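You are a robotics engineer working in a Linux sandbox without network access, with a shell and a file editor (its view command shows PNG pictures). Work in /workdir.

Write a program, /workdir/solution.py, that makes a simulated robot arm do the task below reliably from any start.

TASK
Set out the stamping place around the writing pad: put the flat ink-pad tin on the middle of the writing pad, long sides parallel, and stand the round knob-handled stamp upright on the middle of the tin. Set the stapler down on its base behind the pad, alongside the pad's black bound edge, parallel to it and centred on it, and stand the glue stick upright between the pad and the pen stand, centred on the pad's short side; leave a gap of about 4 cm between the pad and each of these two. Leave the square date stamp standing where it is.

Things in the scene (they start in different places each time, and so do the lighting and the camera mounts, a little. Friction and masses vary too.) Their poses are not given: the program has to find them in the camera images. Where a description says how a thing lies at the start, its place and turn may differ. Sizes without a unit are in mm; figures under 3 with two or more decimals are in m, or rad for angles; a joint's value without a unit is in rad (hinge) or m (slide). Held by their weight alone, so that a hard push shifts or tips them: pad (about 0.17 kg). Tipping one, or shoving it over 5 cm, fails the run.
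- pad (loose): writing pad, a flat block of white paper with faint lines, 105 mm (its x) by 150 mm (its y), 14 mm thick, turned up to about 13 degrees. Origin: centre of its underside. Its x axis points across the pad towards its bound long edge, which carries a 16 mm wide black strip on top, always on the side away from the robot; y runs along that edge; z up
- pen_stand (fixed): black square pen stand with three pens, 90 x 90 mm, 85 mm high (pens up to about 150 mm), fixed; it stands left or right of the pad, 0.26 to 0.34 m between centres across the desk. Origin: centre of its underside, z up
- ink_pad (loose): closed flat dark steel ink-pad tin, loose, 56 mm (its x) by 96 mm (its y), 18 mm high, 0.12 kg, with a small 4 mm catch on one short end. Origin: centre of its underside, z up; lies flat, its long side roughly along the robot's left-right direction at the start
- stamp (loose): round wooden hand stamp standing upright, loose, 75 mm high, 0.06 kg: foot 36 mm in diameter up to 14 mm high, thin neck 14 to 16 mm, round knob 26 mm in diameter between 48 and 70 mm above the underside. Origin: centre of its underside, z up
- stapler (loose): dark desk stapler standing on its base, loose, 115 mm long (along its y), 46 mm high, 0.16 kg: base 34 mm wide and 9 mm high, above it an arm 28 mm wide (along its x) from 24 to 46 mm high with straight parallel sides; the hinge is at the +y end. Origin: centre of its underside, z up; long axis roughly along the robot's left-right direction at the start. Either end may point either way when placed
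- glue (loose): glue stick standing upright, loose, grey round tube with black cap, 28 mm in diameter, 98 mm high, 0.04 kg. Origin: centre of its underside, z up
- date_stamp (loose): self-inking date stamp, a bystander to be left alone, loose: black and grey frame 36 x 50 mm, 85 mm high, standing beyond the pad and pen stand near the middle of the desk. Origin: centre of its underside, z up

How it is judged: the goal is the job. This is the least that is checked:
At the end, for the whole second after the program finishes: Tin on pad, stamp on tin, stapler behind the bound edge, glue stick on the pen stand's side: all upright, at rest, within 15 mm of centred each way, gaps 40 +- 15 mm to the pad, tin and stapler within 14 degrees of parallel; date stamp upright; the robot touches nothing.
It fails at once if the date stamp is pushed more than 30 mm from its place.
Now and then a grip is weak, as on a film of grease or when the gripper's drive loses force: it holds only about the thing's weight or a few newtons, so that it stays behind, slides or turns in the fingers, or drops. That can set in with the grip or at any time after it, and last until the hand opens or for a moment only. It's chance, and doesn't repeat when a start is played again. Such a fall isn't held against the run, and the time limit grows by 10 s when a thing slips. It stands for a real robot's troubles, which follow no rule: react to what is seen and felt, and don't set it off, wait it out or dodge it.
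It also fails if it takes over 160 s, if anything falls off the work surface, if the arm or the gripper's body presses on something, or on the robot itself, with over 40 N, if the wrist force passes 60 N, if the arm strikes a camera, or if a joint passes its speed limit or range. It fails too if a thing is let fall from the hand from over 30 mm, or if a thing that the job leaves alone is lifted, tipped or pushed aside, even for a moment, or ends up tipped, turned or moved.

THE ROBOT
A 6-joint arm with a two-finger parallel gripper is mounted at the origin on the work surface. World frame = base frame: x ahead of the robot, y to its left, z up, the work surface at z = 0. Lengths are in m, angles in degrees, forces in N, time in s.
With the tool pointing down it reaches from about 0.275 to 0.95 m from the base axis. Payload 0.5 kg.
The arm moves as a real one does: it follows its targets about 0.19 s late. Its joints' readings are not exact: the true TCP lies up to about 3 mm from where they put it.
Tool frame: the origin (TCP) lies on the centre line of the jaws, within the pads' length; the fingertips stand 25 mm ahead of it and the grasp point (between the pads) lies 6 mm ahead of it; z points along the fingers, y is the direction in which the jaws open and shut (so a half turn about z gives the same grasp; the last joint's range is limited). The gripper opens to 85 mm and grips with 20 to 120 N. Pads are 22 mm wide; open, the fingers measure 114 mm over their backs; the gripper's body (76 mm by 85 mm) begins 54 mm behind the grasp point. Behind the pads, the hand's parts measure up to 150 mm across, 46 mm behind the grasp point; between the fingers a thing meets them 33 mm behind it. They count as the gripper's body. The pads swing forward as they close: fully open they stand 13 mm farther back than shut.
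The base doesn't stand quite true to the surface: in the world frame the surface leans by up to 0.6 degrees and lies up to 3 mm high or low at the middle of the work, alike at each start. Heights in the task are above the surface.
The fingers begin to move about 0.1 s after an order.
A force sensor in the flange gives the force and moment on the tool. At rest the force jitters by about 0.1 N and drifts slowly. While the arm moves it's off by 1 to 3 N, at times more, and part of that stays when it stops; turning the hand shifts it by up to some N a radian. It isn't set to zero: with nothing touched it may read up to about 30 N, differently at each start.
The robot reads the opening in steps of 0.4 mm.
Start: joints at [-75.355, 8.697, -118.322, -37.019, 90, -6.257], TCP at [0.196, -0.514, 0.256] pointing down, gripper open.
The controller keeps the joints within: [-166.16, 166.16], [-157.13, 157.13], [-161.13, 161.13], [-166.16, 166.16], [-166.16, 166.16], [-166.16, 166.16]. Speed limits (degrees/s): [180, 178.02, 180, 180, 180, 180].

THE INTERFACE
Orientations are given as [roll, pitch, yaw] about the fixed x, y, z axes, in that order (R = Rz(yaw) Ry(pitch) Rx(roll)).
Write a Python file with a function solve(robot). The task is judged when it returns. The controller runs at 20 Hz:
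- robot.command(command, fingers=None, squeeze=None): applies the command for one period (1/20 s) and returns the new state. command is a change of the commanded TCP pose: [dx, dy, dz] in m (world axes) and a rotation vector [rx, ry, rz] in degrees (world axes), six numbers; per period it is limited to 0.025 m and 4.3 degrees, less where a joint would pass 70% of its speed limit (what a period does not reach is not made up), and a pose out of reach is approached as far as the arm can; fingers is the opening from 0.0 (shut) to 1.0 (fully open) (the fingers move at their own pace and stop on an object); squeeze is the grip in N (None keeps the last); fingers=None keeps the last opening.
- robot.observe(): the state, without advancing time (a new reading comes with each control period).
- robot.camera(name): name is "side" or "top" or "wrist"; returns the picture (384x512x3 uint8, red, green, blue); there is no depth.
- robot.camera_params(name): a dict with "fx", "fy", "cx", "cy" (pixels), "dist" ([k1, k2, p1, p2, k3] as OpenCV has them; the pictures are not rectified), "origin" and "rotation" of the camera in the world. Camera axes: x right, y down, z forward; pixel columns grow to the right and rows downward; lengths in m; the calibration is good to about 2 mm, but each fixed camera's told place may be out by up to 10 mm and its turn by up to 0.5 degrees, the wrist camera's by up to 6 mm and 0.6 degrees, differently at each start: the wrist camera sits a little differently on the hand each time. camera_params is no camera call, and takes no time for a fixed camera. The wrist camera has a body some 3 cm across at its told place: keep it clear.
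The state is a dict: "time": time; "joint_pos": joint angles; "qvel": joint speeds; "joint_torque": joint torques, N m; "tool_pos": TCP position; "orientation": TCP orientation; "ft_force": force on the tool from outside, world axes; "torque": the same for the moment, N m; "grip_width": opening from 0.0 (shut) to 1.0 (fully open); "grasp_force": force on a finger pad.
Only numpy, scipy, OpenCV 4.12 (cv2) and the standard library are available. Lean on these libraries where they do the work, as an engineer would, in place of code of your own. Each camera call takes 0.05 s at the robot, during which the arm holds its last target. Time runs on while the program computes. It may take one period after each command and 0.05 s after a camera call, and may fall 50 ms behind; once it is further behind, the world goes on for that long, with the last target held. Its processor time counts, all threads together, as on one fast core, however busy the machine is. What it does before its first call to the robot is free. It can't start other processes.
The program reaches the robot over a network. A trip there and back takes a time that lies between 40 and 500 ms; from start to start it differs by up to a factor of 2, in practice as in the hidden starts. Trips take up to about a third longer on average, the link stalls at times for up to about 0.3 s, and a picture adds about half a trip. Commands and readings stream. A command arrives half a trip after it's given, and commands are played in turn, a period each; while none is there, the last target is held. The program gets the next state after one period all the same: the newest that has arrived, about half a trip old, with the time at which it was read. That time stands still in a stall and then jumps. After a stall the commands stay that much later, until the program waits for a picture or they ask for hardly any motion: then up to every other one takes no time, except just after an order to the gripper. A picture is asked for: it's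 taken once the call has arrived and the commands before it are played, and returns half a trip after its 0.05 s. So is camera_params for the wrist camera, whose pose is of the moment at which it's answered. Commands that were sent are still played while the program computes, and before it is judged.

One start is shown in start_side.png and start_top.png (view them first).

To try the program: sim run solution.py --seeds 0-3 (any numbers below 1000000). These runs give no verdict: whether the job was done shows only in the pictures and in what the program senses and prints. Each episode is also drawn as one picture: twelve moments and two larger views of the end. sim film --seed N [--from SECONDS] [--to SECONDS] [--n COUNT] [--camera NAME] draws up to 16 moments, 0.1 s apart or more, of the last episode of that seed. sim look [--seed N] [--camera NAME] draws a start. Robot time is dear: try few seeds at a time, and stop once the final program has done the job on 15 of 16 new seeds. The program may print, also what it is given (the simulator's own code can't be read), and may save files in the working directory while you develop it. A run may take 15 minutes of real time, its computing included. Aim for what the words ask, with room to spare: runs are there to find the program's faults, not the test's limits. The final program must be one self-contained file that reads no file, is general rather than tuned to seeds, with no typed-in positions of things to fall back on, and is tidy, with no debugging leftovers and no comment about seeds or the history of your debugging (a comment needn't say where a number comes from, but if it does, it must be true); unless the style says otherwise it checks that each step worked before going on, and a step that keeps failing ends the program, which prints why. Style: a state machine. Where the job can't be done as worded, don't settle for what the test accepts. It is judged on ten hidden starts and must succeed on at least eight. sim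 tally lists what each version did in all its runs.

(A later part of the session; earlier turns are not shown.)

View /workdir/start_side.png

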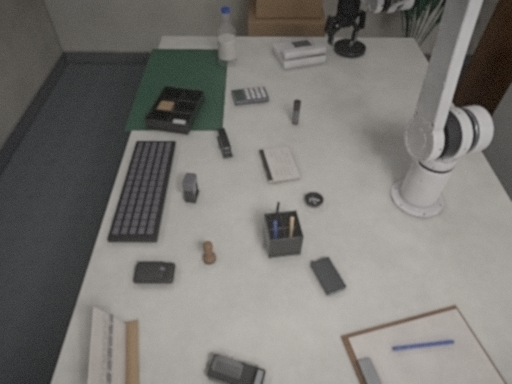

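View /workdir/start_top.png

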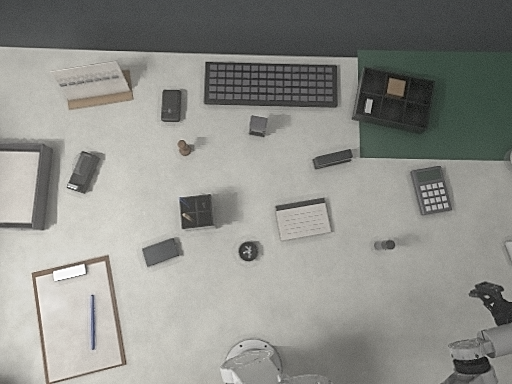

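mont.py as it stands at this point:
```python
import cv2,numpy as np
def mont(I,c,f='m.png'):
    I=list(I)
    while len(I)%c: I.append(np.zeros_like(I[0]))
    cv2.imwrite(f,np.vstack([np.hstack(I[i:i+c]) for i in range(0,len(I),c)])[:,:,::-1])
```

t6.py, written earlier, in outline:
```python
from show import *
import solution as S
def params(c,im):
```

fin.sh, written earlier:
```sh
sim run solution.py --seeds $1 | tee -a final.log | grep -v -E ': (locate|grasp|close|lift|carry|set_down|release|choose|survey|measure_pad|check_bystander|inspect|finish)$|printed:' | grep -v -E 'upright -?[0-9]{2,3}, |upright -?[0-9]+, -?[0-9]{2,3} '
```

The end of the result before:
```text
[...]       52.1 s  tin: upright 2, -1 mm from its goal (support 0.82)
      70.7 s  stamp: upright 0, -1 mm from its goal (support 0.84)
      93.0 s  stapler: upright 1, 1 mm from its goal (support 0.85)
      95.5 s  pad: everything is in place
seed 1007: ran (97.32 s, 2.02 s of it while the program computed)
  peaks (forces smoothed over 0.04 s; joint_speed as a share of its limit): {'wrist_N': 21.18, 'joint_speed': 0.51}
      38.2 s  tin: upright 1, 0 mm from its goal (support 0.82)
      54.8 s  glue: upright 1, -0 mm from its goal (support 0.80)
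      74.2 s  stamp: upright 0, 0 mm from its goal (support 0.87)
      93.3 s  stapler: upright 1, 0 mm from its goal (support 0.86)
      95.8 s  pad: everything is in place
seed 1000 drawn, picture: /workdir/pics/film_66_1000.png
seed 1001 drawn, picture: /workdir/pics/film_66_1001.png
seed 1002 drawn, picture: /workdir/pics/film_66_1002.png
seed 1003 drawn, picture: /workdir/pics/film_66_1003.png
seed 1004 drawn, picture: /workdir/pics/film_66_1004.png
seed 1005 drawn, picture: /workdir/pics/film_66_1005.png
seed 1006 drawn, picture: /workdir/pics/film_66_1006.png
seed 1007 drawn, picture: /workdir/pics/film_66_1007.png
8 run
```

```bash
cd /workdir; cat > ends.py <<'E'
import sys,cv2,glob,numpy as np
from mont import mont
I=[]
for s in sys.argv[1:]:
    im=cv2.imread(sorted(glob.glob(f'pics/film_*_{s}.png'))[-1])[:,:,::-1]
    a=im[675:1025,60:560].copy(); b=im[755:965,700:1120]; b=cv2.resize(b,(500,250))
    cv2.putText(a,s,(4,20),0,0.7,(255,0,0),2); I.append(np.vstack([a,b]))
mont(I,4)
E
python3 ends.py $(seq 1000 1007)
```

View /workdir/m.png

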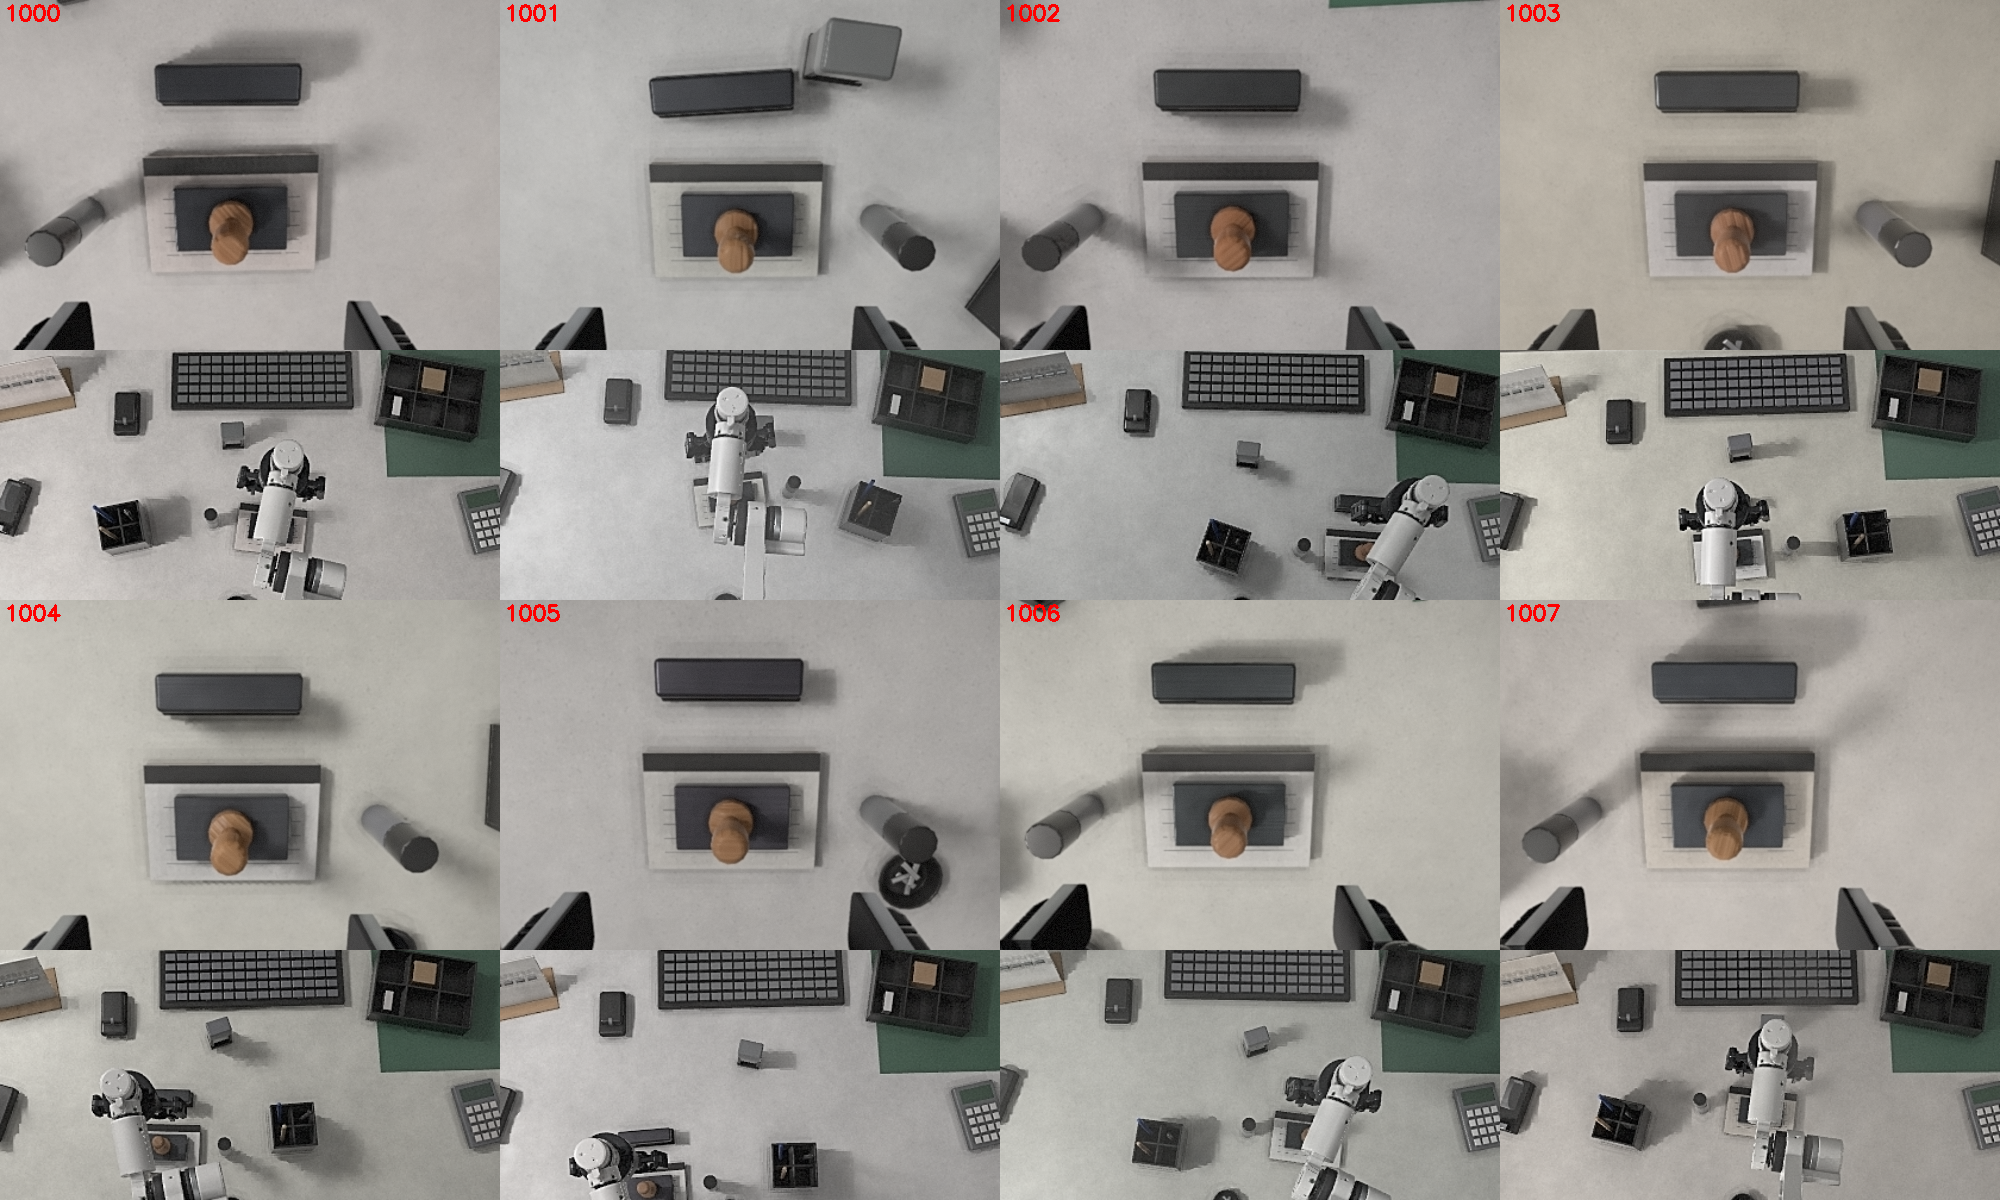

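```bash
cd /workdir; sh fin.sh 1008-1015 | grep -v drawn; python3 ends.py $(seq 1008 1015); sim tally solution.py
```

View /workdir/m.png

```text
seed 1008: stopped at 160.01 s: out of time (160.01 s, 5.48 s of it while the program computed)
  peaks (forces smoothed over 0.04 s; joint_speed as a share of its limit): {'wrist_N': 22.35, 'joint_speed': 0.38}
      34.2 s  glue: upright 1, -1 mm from its goal (support 0.79)
      47.0 s  tin: missed: the fingers closed to 33 mm
      47.0 s  tin: lost
      47.5 s  tin: search
      71.1 s  tin: missed: the fingers closed to 33 mm
      71.1 s  tin: lost
      71.6 s  tin: search
      95.4 s  tin: missed: the fingers closed to 33 mm
      95.4 s  tin: lost
      95.9 s  tin: search
     119.5 s  tin: missed: the fingers closed to 33 mm
     119.5 s  tin: lost
     120.0 s  tin: search
     143.8 s  tin: missed: the fingers closed to 33 mm
     143.8 s  tin: lost
     144.3 s  tin: search
seed 1009: ran (98.27 s, 1.85 s of it while the program computed)
  peaks (forces smoothed over 0.04 s; joint_speed as a share of its limit): {'wrist_N': 14.38, 'joint_speed': 0.52}
      33.1 s  glue: upright 1, -0 mm from its goal (support 0.69)
      53.9 s  tin: upright 1, 0 mm from its goal (support 0.85)
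      73.9 s  stamp: upright 2, 2 mm from its goal (support 0.83)
      80.0 s  stapler: weak grip (15 N); taking hold again
      94.2 s  stapler: upright 1, 1 mm from its goal (support 0.93)
      96.7 s  pad: everything is in place
seed 1010: ran (101.61 s, 2.48 s of it while the program computed)
  peaks (forces smoothed over 0.04 s; joint_speed as a share of its limit): {'wrist_N': 15.7, 'joint_speed': 0.38}
      16.5 s  date_stamp: NOT AS WORDED: it is in the stapler's way; the stapler will have a gap of 30 mm, be 2 mm off centre and 3 degrees off parallel
      38.0 s  tin: upright 1, -0 mm from its goal (support 0.81)
      57.8 s  stamp: upright 1, 1 mm from its goal (support 0.91)
      63.0 s  glue: weak grip (8 N); taking hold again
      76.1 s  glue: upright 1, -1 mm from its goal (support 0.76)
      97.5 s  stapler: upright -0, 1 mm from its goal (support 0.86)
     100.0 s  pad: everything is in place
seed 1011: ran (93.22 s, 2.12 s of it while the program computed)
  peaks (forces smoothed over 0.04 s; joint_speed as a share of its limit): {'wrist_N': 30.3, 'joint_speed': 0.38}
      33.8 s  tin: upright 1, -1 mm from its goal (support 0.81)
      51.1 s  stamp: upright 0, -1 mm from its goal (support 0.85)
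      71.3 s  glue: upright 2, -0 mm from its goal (support 0.72)
      80.3 s  stapler: interrupted; going on higher
      89.2 s  stapler: upright 1, -1 mm from its goal (support 0.83)
      91.7 s  pad: everything is in place
seed 1012: ran (92.69 s, 1.84 s of it while the program computed)
  peaks (forces smoothed over 0.04 s; joint_speed as a share of its limit): {'wrist_N': 16.04, 'joint_speed': 0.37}
      31.9 s  glue: upright 1, 0 mm from its goal (support 0.67)
      54.2 s  tin: upright 1, -1 mm from its goal (support 0.82)
      72.4 s  stamp: upright -0, -1 mm from its goal (support 0.82)
      88.7 s  stapler: upright 1, 1 mm from its goal (support 0.87)
      91.1 s  pad: everything is in place
seed 1013: ran (105.79 s, 2.17 s of it while the program computed)
  peaks (forces smoothed over 0.04 s; joint_speed as a share of its limit): {'wrist_N': 19.47, 'joint_speed': 0.37}
      34.0 s  glue: upright 0, -0 mm from its goal (support 0.77)
      56.2 s  tin: upright 1, -0 mm from its goal (support 0.79)
      74.4 s  stamp: upright 2, 1 mm from its goal (support 0.76)
      80.6 s  stapler: the grip does not hold (0% of it has moved in the picture, 23 N)
     101.8 s  stapler: upright 1, -0 mm from its goal (support 0.92)
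     104.2 s  pad: everything is in place
seed 1014: ran (88.38 s, 1.82 s of it while the program computed)
  peaks (forces smoothed over 0.04 s; joint_speed as a share of its limit): {'wrist_N': 12.24, 'joint_speed': 0.37}
      32.2 s  glue: upright 2, -1 mm from its goal (support 0.77)
      54.6 s  tin: upright 2, -1 mm from its goal (support 0.81)
      69.3 s  stamp: upright 1, -0 mm from its goal (support 0.89)
      84.5 s  stapler: upright 2, -1 mm from its goal (support 0.87)
      86.9 s  pad: everything is in place
seed 1015: ran (91.84 s, 1.86 s of it while the program computed)
  peaks (forces smoothed over 0.04 s; joint_speed as a share of its limit): {'wrist_N': 9.31, 'joint_speed': 0.37}
      34.4 s  tin: upright 1, -0 mm from its goal (support 0.79)
      39.3 s  stamp: weak grip (5 N); taking hold again
      50.3 s  stamp: upright -0, -1 mm from its goal (support 0.87)
      68.7 s  glue: upright 1, -0 mm from its goal (support 0.70)
      74.1 s  stapler: weak grip (18 N); taking hold again
      88.0 s  stapler: upright 2, -1 mm from its goal (support 0.79)
      90.3 s  pad: everything is in place
8 run
versions 1-4: 34 runs
version 5, dev.py: 1 runs, on seeds 0; peak wrist force 64 N, highest fall 0 mm, largest shift of a thing to be left alone 0 mm
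version 6, dev.py: 6 runs, on seeds 0-5; peak wrist force 63 N, highest fall 12 mm, largest shift of a thing to be left alone 23 mm
version 7, dev.py: 2 runs, on seeds 0,10; peak wrist force 19 N, highest fall 6 mm, largest shift of a thing to be left alone 11 mm
version 8, dev.py: 2 runs, on seeds 0,8; peak wrist force 21 N, highest fall 0 mm, largest shift of a thing to be left alone 0 mm
version 9, dev.py: 1 runs, on seeds 3; peak wrist force 14 N, highest fall 14 mm, largest shift of a thing to be left alone 0 mm
version 10, dev.py: 1 runs, on seeds 3; peak wrist force 10 N, highest fall 15 mm, largest shift of a thing to be left alone 0 mm
version 11, dev.py: 1 runs, on seeds 3; peak wrist force 22 N, highest fall 16 mm, largest shift of a thing to be left alone 0 mm
version 12, dev.py: 2 runs, on seeds 4-5; peak wrist force 13 N, highest fall 0 mm, largest shift of a thing to be left alone 0 mm
version 13, dev.py: 2 runs, on seeds 3,13; peak wrist force 14 N, highest fall 0 mm, largest shift of a thing to be left alone 0 mm
version 14, dev.py: 2 runs, on seeds 3,13; peak wrist force 33 N, highest fall 0 mm, largest shift of a thing to be left alone 0 mm
version 15, dev.py: 4 runs, on seeds 116,132-133,169; peak wrist force 32 N, highest fall 0 mm, largest shift of a thing to be left alone 0 mm
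version 16, solution.py as it stands: 16 runs, on seeds 1000-1015; peak wrist force 30 N, highest fall 0 mm, largest shift of a thing to be left alone 4 mm
```

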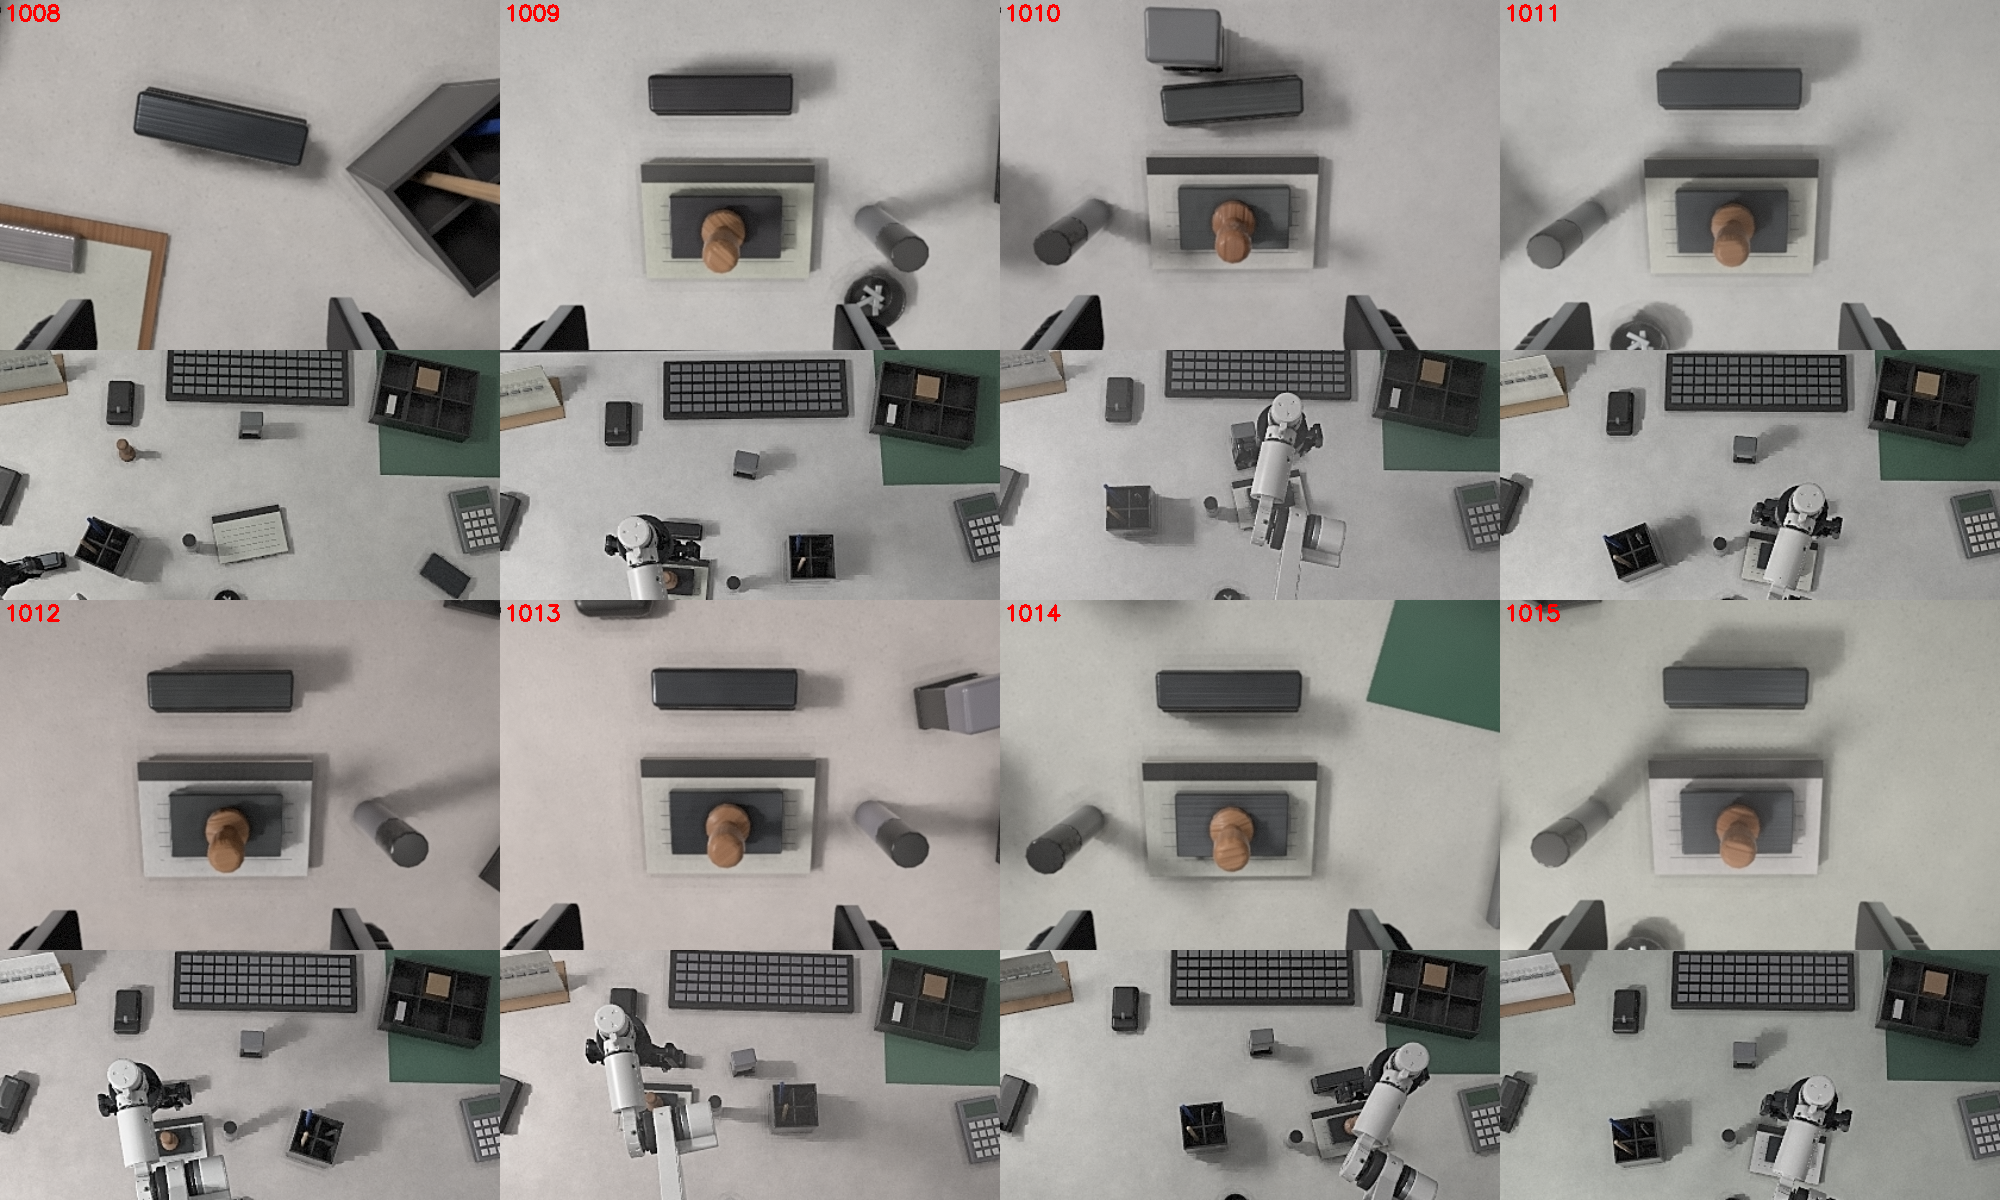

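```bash
cd /workdir; awk '/^seed 1008:/,/^seed 1009:/' final.log | sed -n 10,45p; awk '/^seed 1010:/,/^seed 1012:/' final.log | grep -E 'seed|stapler'; for c in top side; do f=$(sim look --seed 1008 --camera $c | awk '{print $2}'); mv $f L/${c}_1008.png; done; sim film --seed 1010 --from 86 --to 98 --n 16 --camera wrist;  sim film --seed 1001 --from 66 --to 77 --n 16 --camera wrist; python3 -c "
from t6 import *
cv2.imwrite('m.png',cv2.resize(one(1008),None,fx=3,fy=3,interpolation=cv2.INTER_CUBIC)[:,:,::-1])"
```

View /workdir/m.png

```text
      17.6 s  glue: grasp
      20.2 s  glue: close
      21.1 s  glue: lift
      22.1 s  glue: carry
      27.2 s  glue: set_down
      31.8 s  glue: release
      34.2 s  glue: locate
      34.2 s  glue: upright 1, -1 mm from its goal (support 0.79)
      34.2 s  glue: choose
      36.5 s  tin: locate
      39.8 s  tin: upright -60, 438 mm from its goal (support 0.62)
      39.8 s  tin: grasp
      46.0 s  tin: close
      47.0 s  tin: missed: the fingers closed to 33 mm
      47.0 s  tin: lost
      47.5 s  tin: search
      52.5 s  tin: locate
      60.8 s  tin: upright -66, 444 mm from its goal (support 0.59)
      60.8 s  tin: grasp
      70.1 s  tin: close
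      71.1 s  tin: missed: the fingers closed to 33 mm
      71.1 s  tin: lost
      71.6 s  tin: search
      76.6 s  tin: locate
      85.1 s  tin: upright -69, 443 mm from its goal (support 0.59)
      85.1 s  tin: grasp
      94.3 s  tin: close
      95.4 s  tin: missed: the fingers closed to 33 mm
      95.4 s  tin: lost
      95.9 s  tin: search
     100.9 s  tin: locate
     109.3 s  tin: upright -72, 443 mm from its goal (support 0.59)
     109.3 s  tin: grasp
     118.5 s  tin: close
     119.5 s  tin: missed: the fingers closed to 33 mm
     119.5 s  tin: lost
seed 1010: ran (101.61 s, 2.48 s of it while the program computed)
      16.5 s  date_stamp: NOT AS WORDED: it is in the stapler's way; the stapler will have a gap of 30 mm, be 2 mm off centre and 3 degrees off parallel
      78.0 s  stapler: locate
      78.0 s  stapler: upright -5, 317 mm from its goal (support 0.90)
      78.0 s  stapler: grasp
      80.8 s  stapler: close
      81.6 s  stapler: lift
      82.6 s  stapler: carry
      87.8 s  stapler: set_down
      95.0 s  stapler: release
      97.5 s  stapler: locate
      97.5 s  stapler: upright -0, 1 mm from its goal (support 0.86)
      97.5 s  stapler: choose
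      97.5 s  stapler: inspect
seed 1011: ran (93.22 s, 2.12 s of it while the program computed)
      73.6 s  stapler: locate
      73.6 s  stapler: upright 98, -189 mm from its goal (support 0.79)
      73.6 s  stapler: grasp
      76.2 s  stapler: close
      77.0 s  stapler: lift
      78.1 s  stapler: carry
      80.3 s  stapler: interrupted; going on higher
      80.3 s  stapler: carry
      82.0 s  stapler: set_down
      86.7 s  stapler: release
      89.2 s  stapler: locate
      89.2 s  stapler: upright 1, -1 mm from its goal (support 0.83)
      89.2 s  stapler: choose
      89.2 s  stapler: inspect
seed 1012: ran (92.69 s, 1.84 s of it while the program computed)
picture: /workdir/pics/part_1_1010.png
picture: /workdir/pics/part_2_1001.png
```

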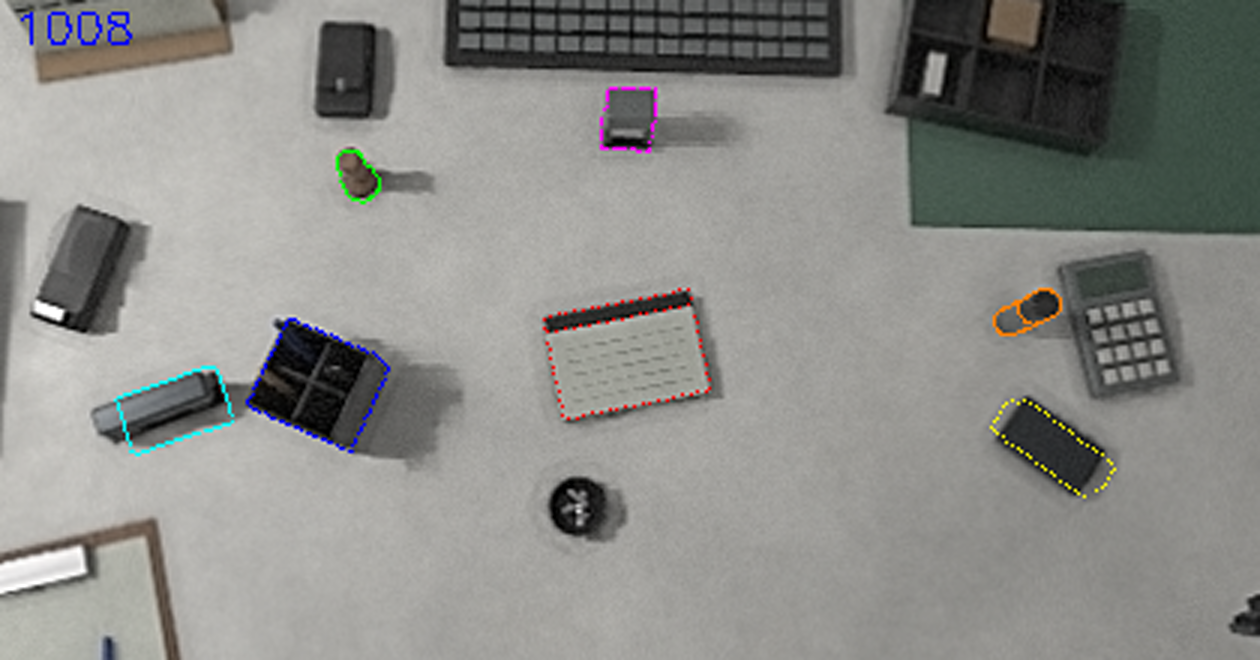

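View /workdir/pics/part_1_1010.png

View /workdir/pics/part_2_1001.png

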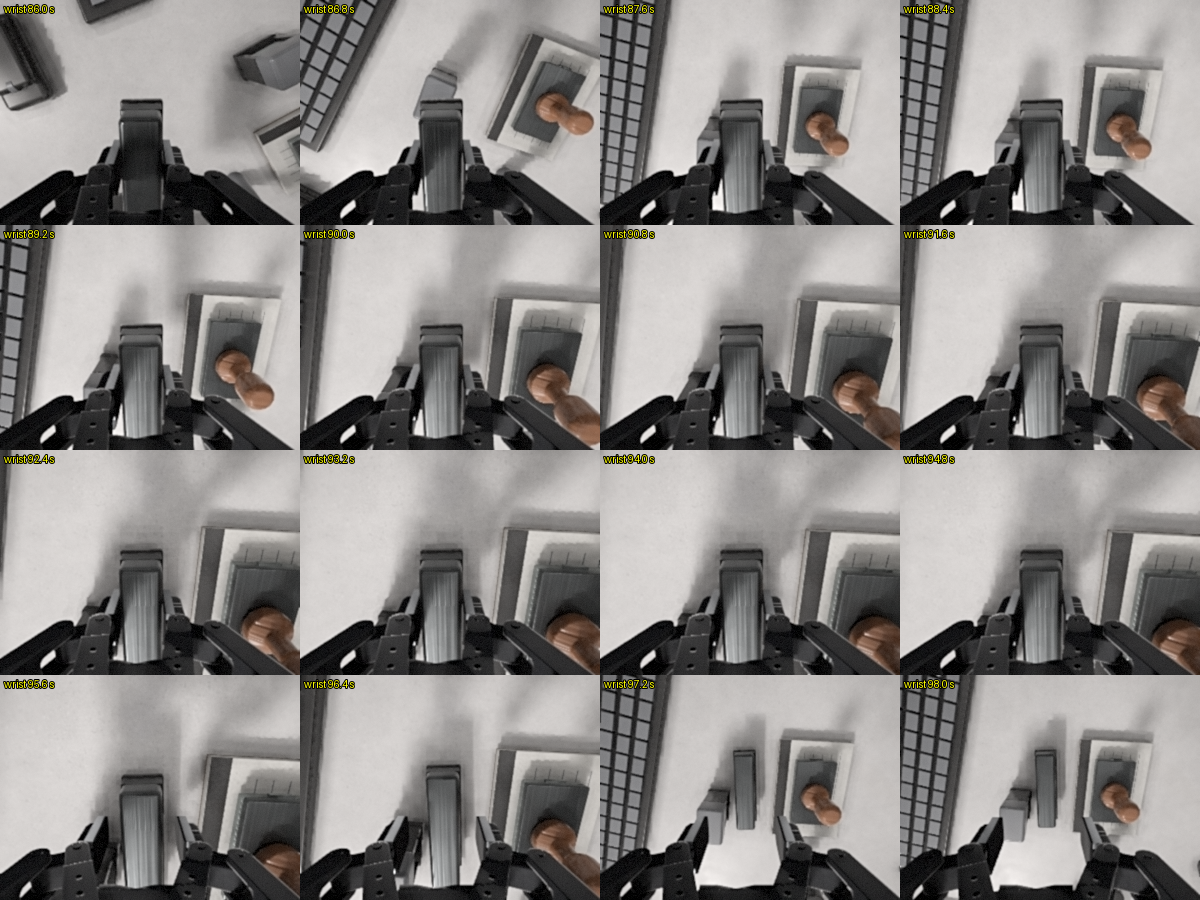

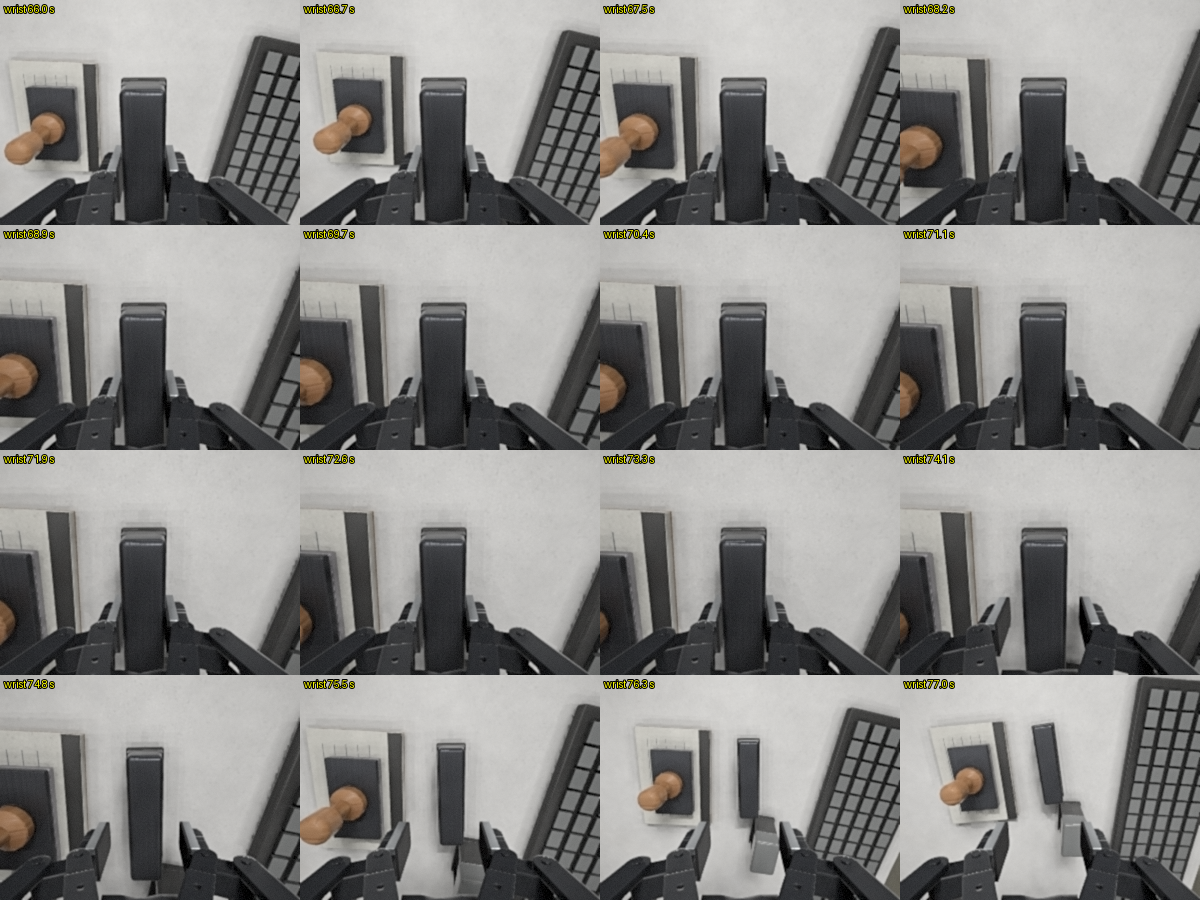

